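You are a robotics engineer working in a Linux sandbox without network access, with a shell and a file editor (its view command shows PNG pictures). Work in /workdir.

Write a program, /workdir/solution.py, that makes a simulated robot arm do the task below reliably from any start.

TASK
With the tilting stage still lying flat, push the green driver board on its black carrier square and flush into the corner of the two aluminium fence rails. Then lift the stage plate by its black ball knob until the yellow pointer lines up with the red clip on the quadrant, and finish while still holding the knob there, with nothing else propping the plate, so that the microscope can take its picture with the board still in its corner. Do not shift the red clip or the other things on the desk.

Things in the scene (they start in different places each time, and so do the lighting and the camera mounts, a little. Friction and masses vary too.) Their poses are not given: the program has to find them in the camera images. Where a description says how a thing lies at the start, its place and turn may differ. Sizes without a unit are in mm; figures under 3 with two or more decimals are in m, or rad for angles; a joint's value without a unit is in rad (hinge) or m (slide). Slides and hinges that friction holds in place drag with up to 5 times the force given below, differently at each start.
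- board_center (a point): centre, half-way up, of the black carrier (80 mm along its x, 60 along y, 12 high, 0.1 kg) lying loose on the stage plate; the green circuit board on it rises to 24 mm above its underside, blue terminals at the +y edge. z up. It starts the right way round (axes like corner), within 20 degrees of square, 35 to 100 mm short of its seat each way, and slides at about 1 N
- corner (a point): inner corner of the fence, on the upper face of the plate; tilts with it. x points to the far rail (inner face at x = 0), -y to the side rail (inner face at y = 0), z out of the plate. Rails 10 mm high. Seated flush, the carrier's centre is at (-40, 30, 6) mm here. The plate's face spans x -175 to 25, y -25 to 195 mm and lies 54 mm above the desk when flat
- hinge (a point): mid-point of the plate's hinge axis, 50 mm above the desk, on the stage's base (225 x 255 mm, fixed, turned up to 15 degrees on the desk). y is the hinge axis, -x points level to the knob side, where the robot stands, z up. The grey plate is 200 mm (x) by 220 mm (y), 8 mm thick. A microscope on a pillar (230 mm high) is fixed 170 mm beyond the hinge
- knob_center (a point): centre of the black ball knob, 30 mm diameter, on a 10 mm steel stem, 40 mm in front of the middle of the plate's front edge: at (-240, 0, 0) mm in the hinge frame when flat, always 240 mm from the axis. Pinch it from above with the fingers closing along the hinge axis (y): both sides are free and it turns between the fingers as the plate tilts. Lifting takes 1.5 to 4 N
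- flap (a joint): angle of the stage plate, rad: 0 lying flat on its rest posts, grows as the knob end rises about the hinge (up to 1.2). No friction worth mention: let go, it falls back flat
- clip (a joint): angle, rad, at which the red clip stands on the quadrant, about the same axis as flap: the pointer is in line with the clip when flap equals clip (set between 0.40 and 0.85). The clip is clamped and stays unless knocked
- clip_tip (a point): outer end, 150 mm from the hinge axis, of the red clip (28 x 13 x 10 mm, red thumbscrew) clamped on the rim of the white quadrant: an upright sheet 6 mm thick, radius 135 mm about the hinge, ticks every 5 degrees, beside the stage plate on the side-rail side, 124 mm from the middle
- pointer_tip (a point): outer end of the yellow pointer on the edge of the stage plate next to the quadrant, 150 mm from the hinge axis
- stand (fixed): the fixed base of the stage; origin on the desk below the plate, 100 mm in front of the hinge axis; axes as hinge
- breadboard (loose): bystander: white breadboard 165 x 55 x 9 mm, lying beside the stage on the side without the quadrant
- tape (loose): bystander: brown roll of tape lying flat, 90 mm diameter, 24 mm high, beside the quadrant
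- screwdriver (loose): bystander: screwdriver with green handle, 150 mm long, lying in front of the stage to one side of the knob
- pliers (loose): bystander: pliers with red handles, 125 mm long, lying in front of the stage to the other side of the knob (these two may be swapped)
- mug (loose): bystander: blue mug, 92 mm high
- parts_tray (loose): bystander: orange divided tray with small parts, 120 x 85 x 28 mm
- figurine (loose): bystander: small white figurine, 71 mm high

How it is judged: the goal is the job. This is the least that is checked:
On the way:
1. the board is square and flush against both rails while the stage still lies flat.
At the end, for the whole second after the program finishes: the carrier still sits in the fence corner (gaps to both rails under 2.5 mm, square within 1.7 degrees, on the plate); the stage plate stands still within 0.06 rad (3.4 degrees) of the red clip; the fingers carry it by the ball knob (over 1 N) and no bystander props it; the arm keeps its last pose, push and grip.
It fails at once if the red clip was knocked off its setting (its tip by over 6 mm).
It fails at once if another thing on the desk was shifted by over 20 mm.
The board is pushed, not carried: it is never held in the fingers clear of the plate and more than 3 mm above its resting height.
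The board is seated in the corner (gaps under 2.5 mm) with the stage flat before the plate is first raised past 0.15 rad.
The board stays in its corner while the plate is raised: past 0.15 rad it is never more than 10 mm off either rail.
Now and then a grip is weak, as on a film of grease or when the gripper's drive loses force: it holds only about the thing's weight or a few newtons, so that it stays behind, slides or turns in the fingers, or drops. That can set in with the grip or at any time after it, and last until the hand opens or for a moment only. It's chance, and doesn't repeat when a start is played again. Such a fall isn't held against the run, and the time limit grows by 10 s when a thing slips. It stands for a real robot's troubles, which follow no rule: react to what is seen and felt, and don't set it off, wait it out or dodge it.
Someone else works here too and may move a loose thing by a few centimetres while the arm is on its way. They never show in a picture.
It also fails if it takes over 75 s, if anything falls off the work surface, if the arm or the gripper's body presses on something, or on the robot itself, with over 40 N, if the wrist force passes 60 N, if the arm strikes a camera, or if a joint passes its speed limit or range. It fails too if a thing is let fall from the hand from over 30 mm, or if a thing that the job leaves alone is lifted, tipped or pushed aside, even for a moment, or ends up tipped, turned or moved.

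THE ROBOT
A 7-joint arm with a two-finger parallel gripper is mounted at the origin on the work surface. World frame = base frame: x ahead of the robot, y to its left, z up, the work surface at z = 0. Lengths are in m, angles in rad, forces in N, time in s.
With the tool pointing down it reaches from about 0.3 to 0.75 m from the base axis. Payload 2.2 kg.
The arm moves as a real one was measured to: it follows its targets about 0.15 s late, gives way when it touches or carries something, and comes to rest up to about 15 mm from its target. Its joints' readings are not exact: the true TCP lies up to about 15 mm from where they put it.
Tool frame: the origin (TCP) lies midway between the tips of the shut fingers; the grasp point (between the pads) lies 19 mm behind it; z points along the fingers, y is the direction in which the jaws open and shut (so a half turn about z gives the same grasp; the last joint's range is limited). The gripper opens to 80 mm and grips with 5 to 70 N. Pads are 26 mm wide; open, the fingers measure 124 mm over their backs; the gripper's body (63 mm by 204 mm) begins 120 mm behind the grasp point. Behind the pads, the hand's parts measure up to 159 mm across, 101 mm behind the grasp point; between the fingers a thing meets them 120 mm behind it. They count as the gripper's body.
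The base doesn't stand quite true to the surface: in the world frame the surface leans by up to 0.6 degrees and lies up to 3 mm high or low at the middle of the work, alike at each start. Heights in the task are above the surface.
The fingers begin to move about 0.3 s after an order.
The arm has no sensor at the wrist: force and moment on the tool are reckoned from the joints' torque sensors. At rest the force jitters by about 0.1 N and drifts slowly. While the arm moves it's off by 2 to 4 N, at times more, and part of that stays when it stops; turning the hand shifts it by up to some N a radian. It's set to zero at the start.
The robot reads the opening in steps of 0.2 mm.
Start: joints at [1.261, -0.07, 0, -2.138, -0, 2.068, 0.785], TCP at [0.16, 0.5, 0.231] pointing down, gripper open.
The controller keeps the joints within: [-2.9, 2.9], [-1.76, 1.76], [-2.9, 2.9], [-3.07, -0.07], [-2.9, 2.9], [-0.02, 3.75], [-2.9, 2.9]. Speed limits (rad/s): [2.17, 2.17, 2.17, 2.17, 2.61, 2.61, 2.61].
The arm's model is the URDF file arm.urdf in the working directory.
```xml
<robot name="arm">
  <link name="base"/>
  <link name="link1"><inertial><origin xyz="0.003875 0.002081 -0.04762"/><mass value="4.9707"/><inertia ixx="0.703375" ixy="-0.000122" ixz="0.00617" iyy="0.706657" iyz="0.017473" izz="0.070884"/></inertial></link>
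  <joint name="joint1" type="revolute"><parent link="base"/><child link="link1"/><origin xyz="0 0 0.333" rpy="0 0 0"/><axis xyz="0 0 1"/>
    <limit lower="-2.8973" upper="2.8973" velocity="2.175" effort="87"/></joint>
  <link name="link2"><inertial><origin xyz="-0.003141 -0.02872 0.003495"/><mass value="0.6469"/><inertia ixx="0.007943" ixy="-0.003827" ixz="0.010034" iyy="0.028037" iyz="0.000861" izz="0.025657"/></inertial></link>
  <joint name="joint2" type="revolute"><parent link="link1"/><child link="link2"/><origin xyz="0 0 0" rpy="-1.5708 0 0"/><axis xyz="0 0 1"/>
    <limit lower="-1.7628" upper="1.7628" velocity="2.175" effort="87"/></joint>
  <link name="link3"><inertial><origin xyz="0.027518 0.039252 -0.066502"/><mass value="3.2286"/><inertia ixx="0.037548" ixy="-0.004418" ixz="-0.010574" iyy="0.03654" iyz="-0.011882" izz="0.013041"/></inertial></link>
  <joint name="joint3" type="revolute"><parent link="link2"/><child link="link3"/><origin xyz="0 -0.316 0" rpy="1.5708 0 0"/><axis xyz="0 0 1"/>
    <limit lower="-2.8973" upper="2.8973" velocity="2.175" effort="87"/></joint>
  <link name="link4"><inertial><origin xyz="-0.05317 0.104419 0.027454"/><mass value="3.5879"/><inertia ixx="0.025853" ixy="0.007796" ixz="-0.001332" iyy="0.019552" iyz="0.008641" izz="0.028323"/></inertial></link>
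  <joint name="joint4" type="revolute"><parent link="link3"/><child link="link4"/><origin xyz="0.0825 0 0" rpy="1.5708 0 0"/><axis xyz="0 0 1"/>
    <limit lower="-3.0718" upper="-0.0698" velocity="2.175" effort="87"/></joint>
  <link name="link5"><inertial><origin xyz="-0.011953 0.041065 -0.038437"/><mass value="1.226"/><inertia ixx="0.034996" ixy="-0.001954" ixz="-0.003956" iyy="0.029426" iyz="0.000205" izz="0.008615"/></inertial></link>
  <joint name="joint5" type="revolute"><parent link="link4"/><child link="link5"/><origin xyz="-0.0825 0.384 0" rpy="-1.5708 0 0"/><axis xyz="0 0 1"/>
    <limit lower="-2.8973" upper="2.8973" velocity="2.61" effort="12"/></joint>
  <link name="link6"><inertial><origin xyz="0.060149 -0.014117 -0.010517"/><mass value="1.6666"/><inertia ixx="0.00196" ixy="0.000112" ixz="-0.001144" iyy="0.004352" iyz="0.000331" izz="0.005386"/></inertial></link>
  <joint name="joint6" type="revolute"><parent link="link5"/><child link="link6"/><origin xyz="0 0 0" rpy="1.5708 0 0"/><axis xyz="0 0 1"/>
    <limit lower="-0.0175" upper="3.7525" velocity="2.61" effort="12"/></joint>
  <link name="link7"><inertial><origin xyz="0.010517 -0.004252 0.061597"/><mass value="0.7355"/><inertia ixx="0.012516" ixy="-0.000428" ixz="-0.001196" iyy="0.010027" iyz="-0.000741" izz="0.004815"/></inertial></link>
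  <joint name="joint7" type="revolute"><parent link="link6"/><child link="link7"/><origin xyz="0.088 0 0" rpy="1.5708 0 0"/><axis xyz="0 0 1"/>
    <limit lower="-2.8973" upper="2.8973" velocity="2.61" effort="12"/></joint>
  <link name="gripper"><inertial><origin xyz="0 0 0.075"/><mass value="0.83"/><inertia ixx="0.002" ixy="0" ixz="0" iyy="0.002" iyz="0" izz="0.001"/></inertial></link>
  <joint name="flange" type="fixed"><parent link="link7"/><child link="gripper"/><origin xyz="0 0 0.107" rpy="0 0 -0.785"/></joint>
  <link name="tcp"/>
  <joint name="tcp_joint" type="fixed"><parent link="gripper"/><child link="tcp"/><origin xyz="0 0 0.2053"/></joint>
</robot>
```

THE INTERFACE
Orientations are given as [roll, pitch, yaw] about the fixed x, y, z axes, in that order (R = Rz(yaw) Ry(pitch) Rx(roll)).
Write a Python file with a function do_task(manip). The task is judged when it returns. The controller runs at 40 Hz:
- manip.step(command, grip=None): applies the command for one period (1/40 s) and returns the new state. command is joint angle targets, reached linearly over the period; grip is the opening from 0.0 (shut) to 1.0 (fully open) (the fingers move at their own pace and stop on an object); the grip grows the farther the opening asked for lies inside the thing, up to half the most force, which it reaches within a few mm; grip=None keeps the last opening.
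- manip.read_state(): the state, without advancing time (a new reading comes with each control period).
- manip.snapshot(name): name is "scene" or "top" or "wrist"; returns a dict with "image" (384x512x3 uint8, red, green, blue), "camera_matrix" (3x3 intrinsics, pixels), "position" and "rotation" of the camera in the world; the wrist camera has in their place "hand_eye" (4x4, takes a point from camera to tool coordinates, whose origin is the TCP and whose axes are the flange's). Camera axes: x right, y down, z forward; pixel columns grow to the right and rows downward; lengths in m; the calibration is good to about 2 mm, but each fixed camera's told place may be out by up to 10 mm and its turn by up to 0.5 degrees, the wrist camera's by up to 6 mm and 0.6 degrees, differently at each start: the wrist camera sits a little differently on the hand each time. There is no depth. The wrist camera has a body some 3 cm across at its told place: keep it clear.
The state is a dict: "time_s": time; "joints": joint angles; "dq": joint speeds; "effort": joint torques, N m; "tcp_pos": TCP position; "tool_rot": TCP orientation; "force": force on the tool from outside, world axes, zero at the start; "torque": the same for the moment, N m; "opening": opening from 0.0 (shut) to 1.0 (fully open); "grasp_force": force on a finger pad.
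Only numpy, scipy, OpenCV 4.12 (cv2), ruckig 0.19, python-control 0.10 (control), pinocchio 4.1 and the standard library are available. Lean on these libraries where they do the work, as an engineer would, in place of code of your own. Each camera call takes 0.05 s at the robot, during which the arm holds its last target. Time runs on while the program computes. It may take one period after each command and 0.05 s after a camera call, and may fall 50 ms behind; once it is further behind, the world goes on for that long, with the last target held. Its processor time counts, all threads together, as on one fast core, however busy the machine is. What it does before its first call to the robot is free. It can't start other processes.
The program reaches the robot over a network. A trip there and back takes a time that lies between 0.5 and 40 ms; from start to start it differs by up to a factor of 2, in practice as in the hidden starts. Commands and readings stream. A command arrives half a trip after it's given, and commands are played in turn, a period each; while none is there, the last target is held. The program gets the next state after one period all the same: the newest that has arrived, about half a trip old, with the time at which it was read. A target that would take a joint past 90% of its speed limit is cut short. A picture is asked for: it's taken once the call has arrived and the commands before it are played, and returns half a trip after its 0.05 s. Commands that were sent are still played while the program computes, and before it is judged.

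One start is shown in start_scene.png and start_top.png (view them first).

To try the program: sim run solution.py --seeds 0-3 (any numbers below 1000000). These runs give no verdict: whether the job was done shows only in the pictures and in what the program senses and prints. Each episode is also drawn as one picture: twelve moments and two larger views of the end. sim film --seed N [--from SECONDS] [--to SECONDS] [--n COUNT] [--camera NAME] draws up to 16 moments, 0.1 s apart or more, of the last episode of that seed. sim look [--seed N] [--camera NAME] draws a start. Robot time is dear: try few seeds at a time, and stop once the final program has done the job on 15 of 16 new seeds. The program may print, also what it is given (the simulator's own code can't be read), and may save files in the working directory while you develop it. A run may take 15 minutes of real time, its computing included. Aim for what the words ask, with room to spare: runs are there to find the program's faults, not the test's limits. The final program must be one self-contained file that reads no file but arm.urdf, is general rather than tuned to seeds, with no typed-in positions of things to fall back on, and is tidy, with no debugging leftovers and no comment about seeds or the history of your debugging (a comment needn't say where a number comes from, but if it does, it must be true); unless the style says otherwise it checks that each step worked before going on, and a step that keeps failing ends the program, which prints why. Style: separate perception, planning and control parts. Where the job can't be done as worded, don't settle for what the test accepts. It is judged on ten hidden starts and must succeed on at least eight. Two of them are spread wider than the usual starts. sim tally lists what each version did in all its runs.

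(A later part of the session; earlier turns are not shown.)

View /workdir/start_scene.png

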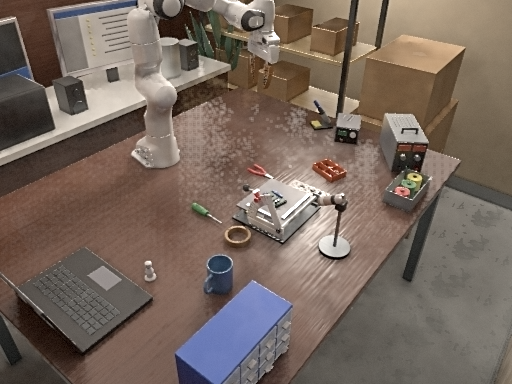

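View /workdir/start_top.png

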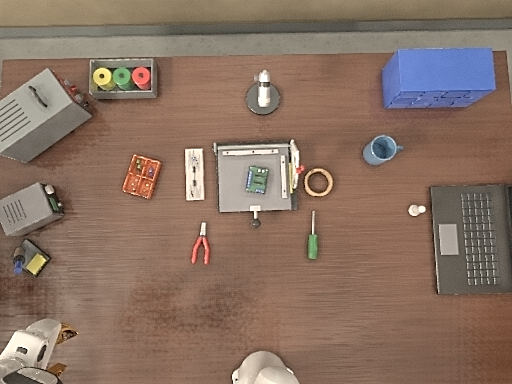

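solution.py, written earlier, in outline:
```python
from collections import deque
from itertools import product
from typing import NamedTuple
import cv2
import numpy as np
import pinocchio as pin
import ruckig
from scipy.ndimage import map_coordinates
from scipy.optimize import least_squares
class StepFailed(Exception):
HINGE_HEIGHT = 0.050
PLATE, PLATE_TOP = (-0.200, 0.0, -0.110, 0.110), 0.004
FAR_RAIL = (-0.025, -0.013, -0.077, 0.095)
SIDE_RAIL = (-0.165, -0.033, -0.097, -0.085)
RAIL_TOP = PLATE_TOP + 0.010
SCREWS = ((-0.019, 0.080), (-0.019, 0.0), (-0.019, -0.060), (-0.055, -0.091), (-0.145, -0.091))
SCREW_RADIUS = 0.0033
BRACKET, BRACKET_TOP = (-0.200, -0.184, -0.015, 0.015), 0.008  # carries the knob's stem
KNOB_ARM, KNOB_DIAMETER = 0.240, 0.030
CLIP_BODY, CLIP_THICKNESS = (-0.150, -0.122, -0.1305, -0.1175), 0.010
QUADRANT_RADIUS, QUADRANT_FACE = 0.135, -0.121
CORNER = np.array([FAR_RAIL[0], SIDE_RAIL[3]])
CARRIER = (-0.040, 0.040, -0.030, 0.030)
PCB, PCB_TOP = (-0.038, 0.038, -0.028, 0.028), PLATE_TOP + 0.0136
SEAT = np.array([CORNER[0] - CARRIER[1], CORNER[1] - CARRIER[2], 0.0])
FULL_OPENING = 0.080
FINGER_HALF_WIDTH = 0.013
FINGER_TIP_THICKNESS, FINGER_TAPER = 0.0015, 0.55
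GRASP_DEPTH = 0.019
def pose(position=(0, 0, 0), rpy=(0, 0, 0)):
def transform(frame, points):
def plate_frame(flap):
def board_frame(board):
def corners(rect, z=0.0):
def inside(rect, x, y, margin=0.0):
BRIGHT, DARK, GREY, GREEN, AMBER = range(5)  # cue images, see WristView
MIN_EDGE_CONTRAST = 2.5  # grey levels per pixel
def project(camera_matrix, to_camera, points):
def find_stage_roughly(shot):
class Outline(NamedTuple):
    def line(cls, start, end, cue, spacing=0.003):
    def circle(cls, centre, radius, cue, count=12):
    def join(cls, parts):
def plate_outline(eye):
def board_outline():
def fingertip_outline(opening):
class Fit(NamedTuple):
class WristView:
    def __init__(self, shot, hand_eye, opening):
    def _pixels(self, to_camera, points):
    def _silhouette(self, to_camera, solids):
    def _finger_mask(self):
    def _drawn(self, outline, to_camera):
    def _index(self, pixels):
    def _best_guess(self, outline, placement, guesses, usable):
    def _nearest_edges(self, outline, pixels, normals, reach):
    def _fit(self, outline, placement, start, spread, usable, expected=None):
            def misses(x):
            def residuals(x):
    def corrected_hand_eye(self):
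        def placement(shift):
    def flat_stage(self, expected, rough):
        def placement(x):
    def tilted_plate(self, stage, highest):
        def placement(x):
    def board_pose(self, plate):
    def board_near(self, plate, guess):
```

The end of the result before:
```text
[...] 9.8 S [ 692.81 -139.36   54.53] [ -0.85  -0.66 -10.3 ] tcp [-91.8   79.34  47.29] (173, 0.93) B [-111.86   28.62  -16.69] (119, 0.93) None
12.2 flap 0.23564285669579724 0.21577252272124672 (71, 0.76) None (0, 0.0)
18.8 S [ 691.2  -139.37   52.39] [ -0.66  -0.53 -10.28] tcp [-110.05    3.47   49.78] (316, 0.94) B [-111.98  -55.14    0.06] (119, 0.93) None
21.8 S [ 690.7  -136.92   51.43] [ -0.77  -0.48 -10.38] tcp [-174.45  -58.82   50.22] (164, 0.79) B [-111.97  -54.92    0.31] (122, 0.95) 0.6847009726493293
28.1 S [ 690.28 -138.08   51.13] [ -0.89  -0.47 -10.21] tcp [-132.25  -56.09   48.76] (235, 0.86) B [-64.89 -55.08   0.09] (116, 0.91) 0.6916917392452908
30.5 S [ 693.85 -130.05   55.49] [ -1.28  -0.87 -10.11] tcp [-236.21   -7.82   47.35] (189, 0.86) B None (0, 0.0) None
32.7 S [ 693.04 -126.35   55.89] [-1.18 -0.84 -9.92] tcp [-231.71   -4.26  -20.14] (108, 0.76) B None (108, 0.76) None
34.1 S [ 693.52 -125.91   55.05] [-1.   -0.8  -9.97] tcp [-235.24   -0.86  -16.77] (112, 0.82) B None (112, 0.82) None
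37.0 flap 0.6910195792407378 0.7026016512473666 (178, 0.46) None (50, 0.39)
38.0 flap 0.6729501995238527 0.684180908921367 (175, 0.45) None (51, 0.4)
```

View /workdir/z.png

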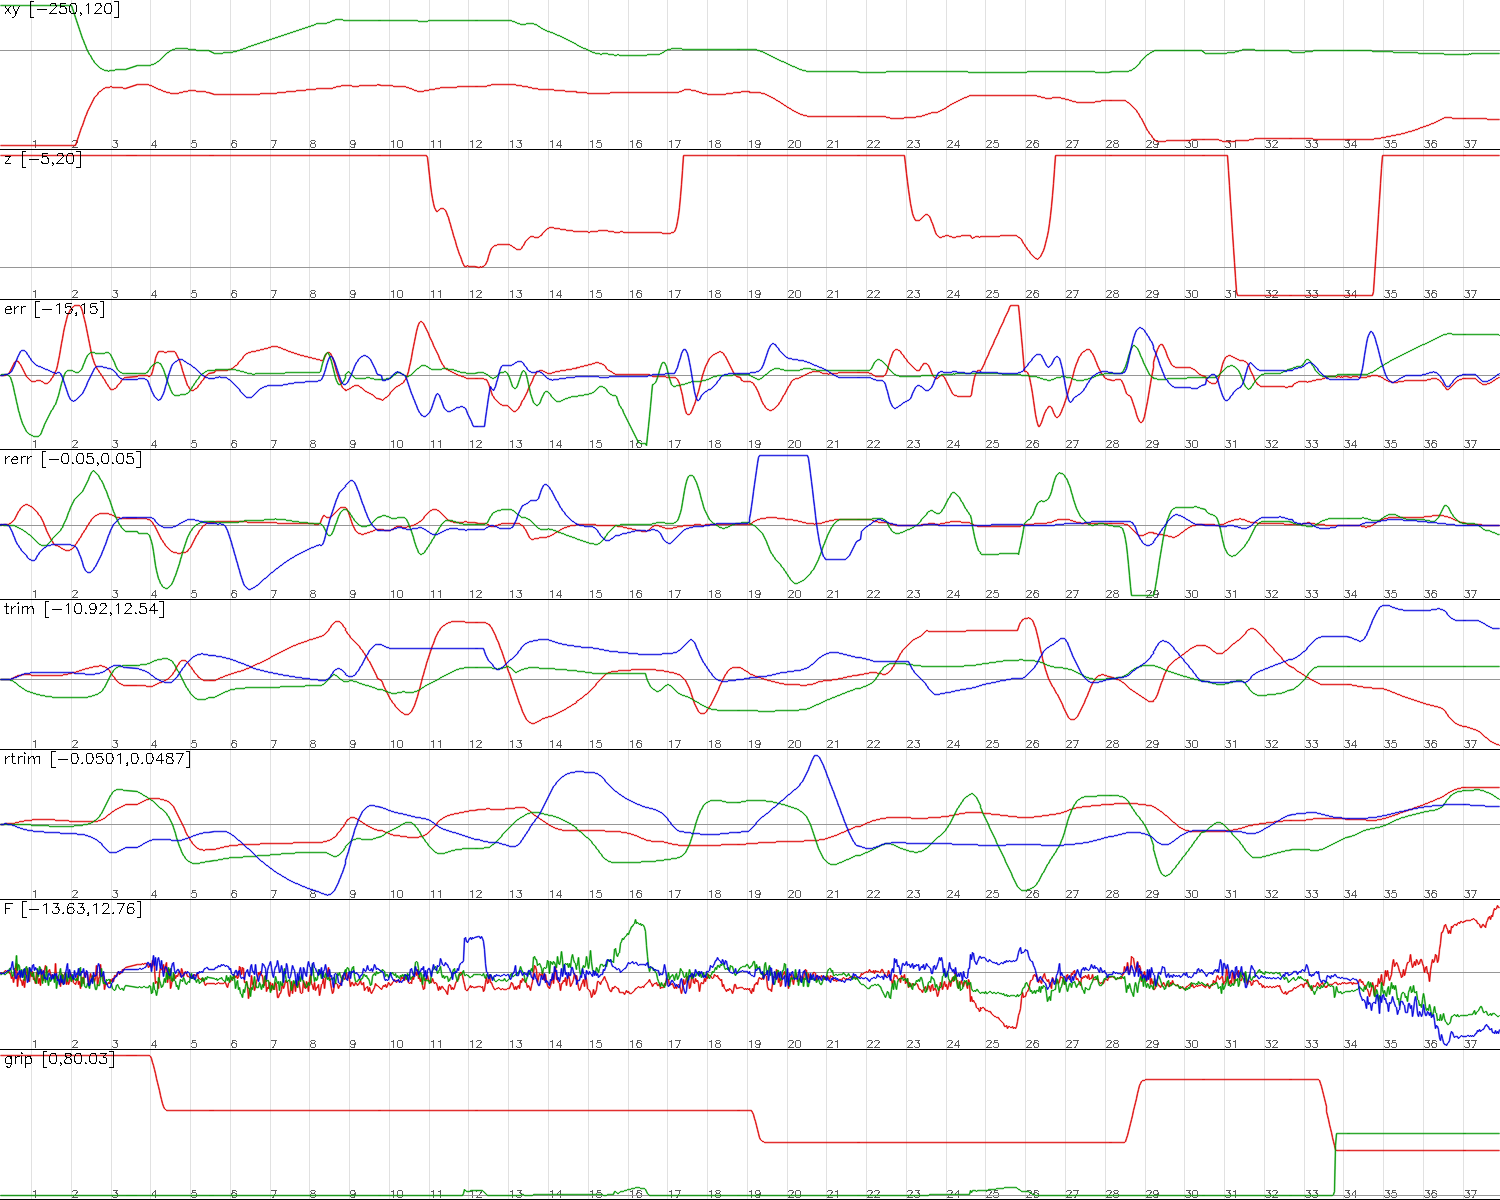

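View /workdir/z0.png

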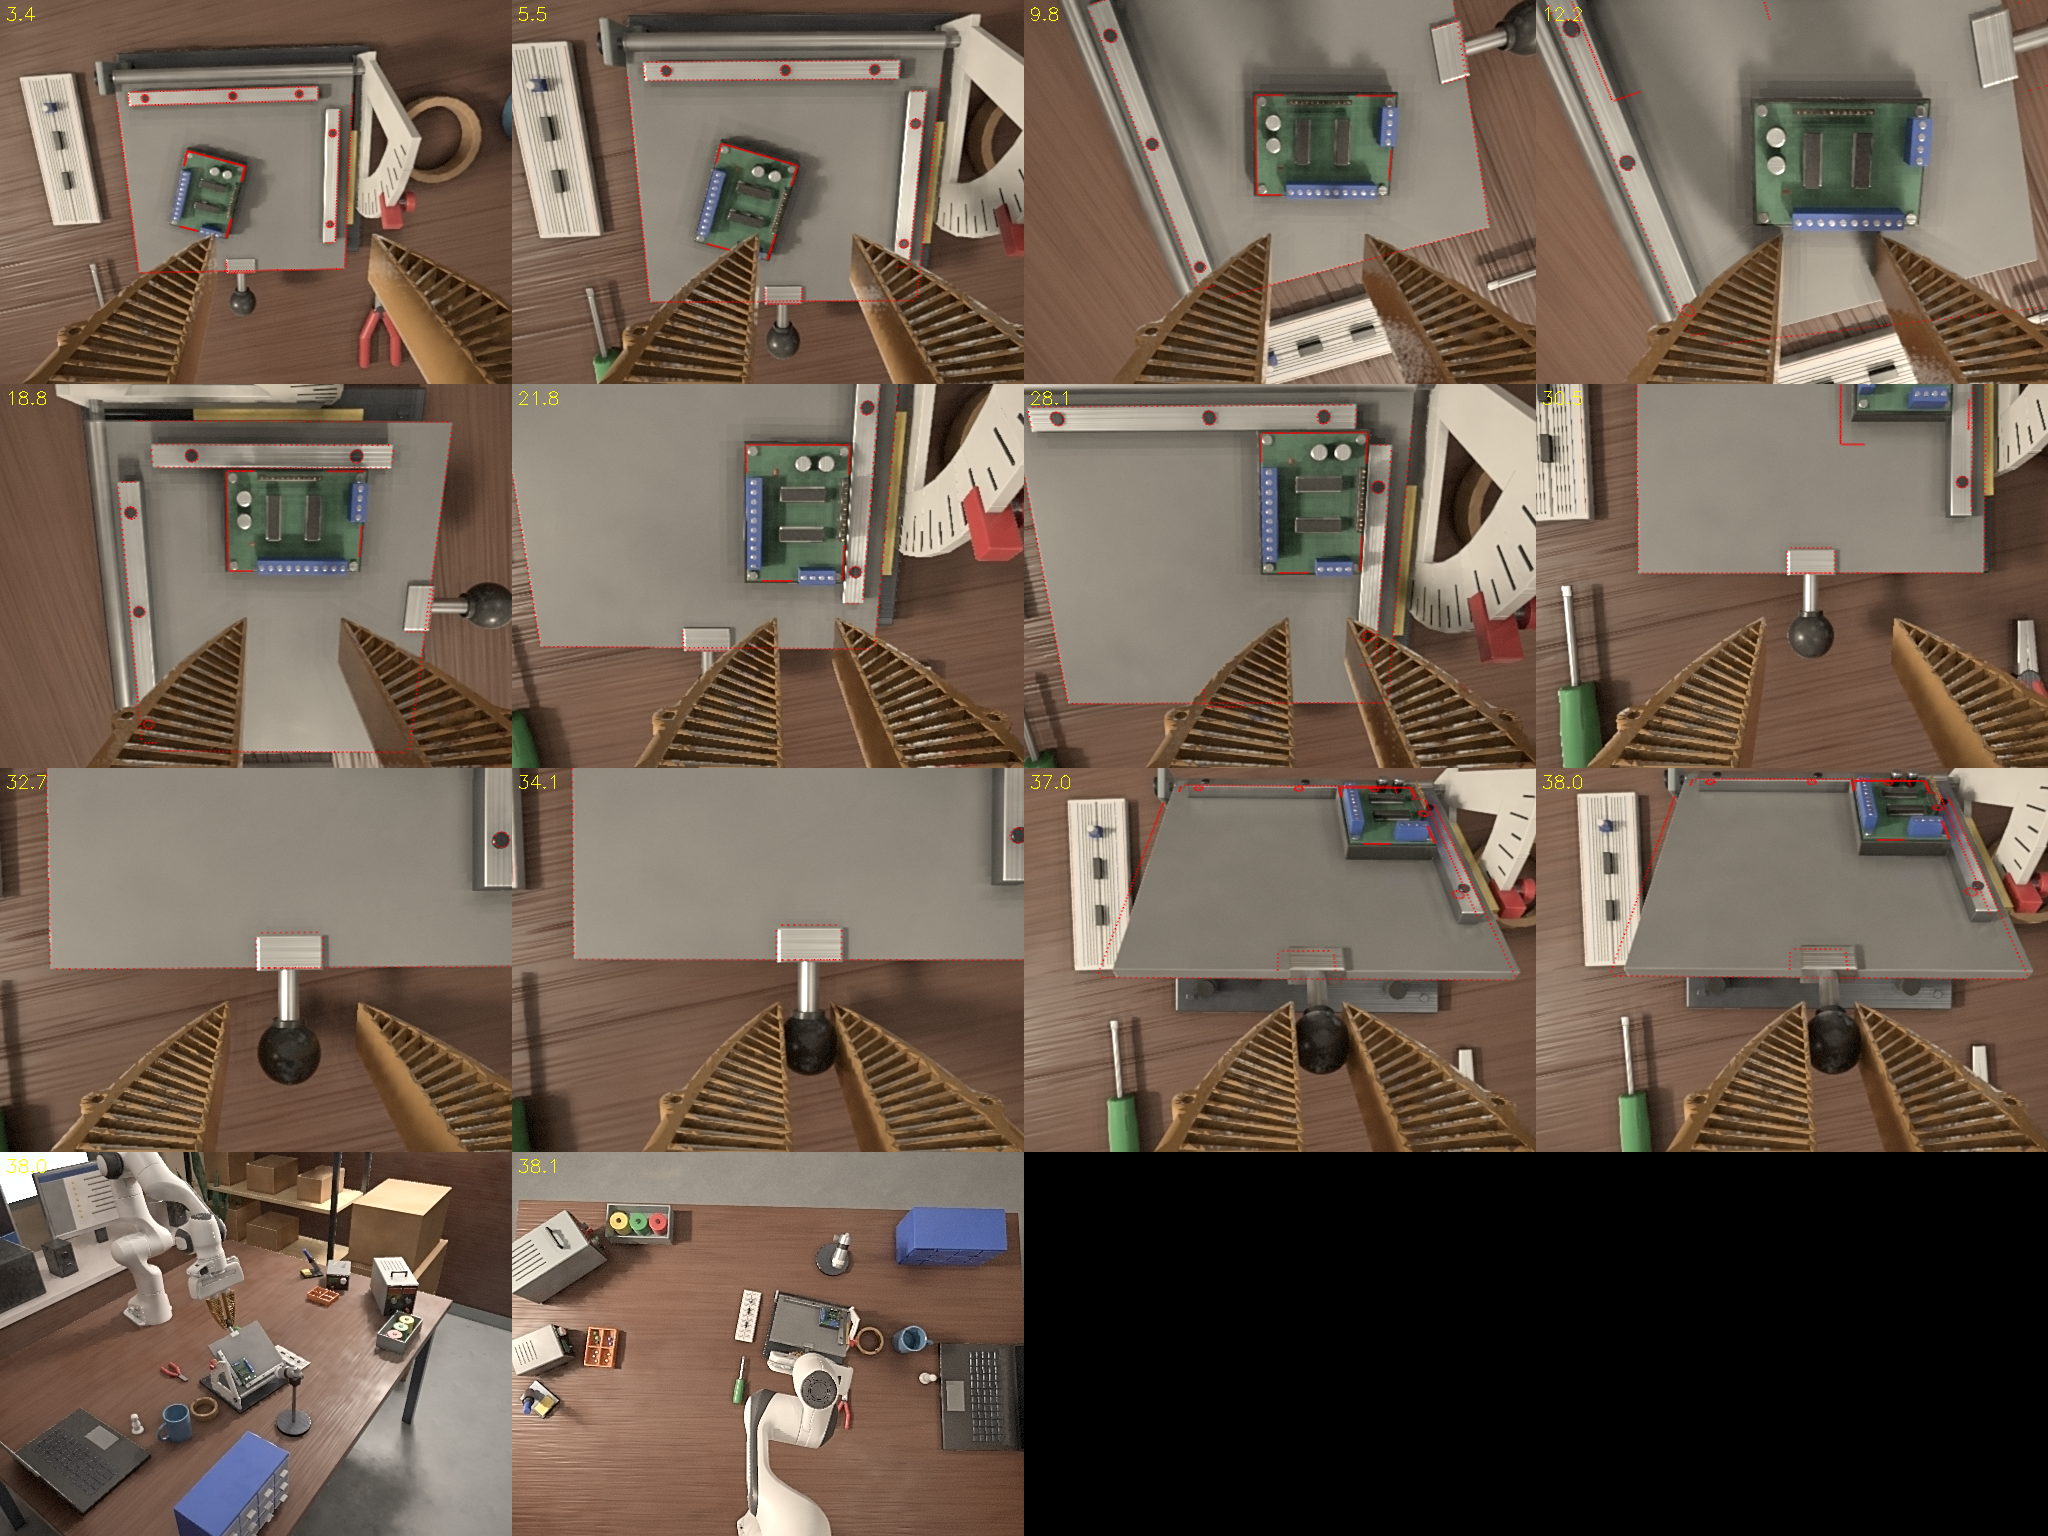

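```bash
cd /workdir; cat > dev/ident.py <<'E'
import sys,pickle;sys.path[:0]=['.','dev']
from solution import *
np.set_printoptions(precision=3,suppress=True,linewidth=200)
k=Kinematics();D=[]
for f in ['1932','1357']:
    S,sh,log=pickle.load(open(f'data/p1_{f}.pkl','rb'));D.append([dict(s,cmd=q) for q,s in log])
sh,log,X=pickle.load(open('data/r_695_-135.pkl','rb'));D.append(log)
for delay in (0,.025,.05,.075,.1):
  E=[];V=[];J=[];A=[]
  for n,log in enumerate(D):
    g=lambda k:np.array([l[k] for l in log]);t=g('time_s');c=g('cmd');q=g('joints');v=np.gradient(q,t,axis=0);a=np.gradient(v,t,axis=0)
    cd=np.array([np.interp(t-delay,t,c[:,j]) for j in range(7)]).T
    ok=np.ones(len(t),bool) if n<2 else (t<11.5)|((t>16.8)&(t<23))|((t>26.2)&(t<33))
    E+=list((cd-q)[ok]);V+=list(v[ok]);J+=[pin.computeFrameJacobian(k.model,k.data,x,k.tcp,pin.LOCAL).copy() for x in q[ok]]
    A+=[pin.rnea(k.model,k.data,x,y,z).copy()-pin.rnea(k.model,k.data,x,0*y,0*z) for x,y,z in zip(q[ok],v[ok],a[ok])]
  E,V,J,A=map(np.array,(E,V,J,A));mv=np.abs(V)>.015
  def r(x):
    Kq=np.array([40,30,50,25,35,25,10])*x[0];Jf=J.copy();Jf[:,:3]+=np.cross(J[:,3:],[0,0,-x[3]],axisa=1,axisc=1)
    Kx=np.repeat([750,x[1]],3);Dx=np.repeat([x[2],x[18]],3)
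    tau=E*Kq+np.einsum('nij,ni->nj',Jf,Kx*np.einsum('nij,nj->ni',Jf,E)-Dx*np.einsum('nij,nj->ni',Jf,V))
    return (tau-A-x[4:11]*np.sign(V)-x[11:18]*V-x[19:26])[mv]
  o=least_squares(r,np.r_[1,15,37,.1,np.ones(14),2,np.zeros(7)],loss='soft_l1',f_scale=.2);x=o.x
  print(delay,np.std(o.fun),x[:4],x[18],'f',x[4:11],'d',x[11:18],'b',x[19:],mv.sum(0))
for s in sh[1:11]:print(s['st']['joints'])
E
python3 dev/ident.py
```

```text
0 0.6926772272962797 [ -0.21    6.49  110.142   0.264] 1.2118683698929982 f [ 0.514  1.203  1.618  0.233 -0.082 -0.174  0.041] d [-1.849  1.145 -4.642  0.059 -1.623 -0.72  -0.255] b [ 0.178 -0.95  -1.087  0.654  0.028  0.174 -0.024] [ 981 1258  372 1243  160 1063 1101]
0.025 0.4993718916495342 [ 0.004  8.567 90.911  0.251] 1.4835280689698997 f [0.593 1.274 1.24  0.323 0.11  0.012 0.103] d [-0.003  2.432 -2.056  1.449 -0.325  0.112  0.164] b [ 0.122 -0.964 -0.763  0.653  0.035  0.157 -0.033] [ 981 1258  372 1243  160 1063 1101]
0.05 0.3402914566225599 [ 0.195 10.94  71.361  0.239] 1.6959031731174492 f [0.651 1.336 0.902 0.388 0.276 0.194 0.17 ] d [1.453 3.399 0.039 2.511 0.581 0.647 0.443] b [ 0.087 -0.979 -0.508  0.655  0.041  0.144 -0.044] [ 981 1258  372 1243  160 1063 1101]
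0.075 0.23613782332323932 [ 0.432 12.647 51.681  0.227] 1.7036699482903988 f [0.727 1.401 0.634 0.469 0.467 0.4   0.237] d [2.827 4.338 2.207 3.645 1.465 1.108 0.684] b [ 0.027 -1.002 -0.247  0.665  0.047  0.129 -0.051] [ 981 1258  372 1243  160 1063 1101]
0.1 0.2134702336000613 [ 0.753 13.709 31.263  0.216] 1.5380549751606334 f [0.833 1.484 0.476 0.604 0.713 0.652 0.305] d [4.107 5.325 4.293 4.719 2.332 1.515 0.919] b [-0.044 -1.029  0.05   0.677  0.056  0.104 -0.053] [ 981 1258  372 1243  160 1063 1101]
[-0.255  0.18  -0.017 -1.796 -0.002  1.971  0.729]
[-0.207  0.188  0.004 -2.027 -0.029  2.228  0.786]
[ 0.186  0.35  -0.266 -1.958  0.099  2.311  2.695]
[ 0.136  0.414 -0.211 -1.983  0.099  2.396  2.695]
[-0.191  0.277 -0.001 -2.046 -0.014  2.336  2.35 ]
[-0.298  0.118 -0.006 -2.275 -0.02   2.408  0.668]
[-0.291  0.245 -0.002 -2.091 -0.02   2.325  0.691]
[-0.208 -0.172  0.005 -2.752 -0.026  2.849  0.782]
[-0.215  0.053  0.    -2.743 -0.157  3.062  0.902]
[-0.203  0.037 -0.    -2.757 -0.143  3.062  0.892]
```

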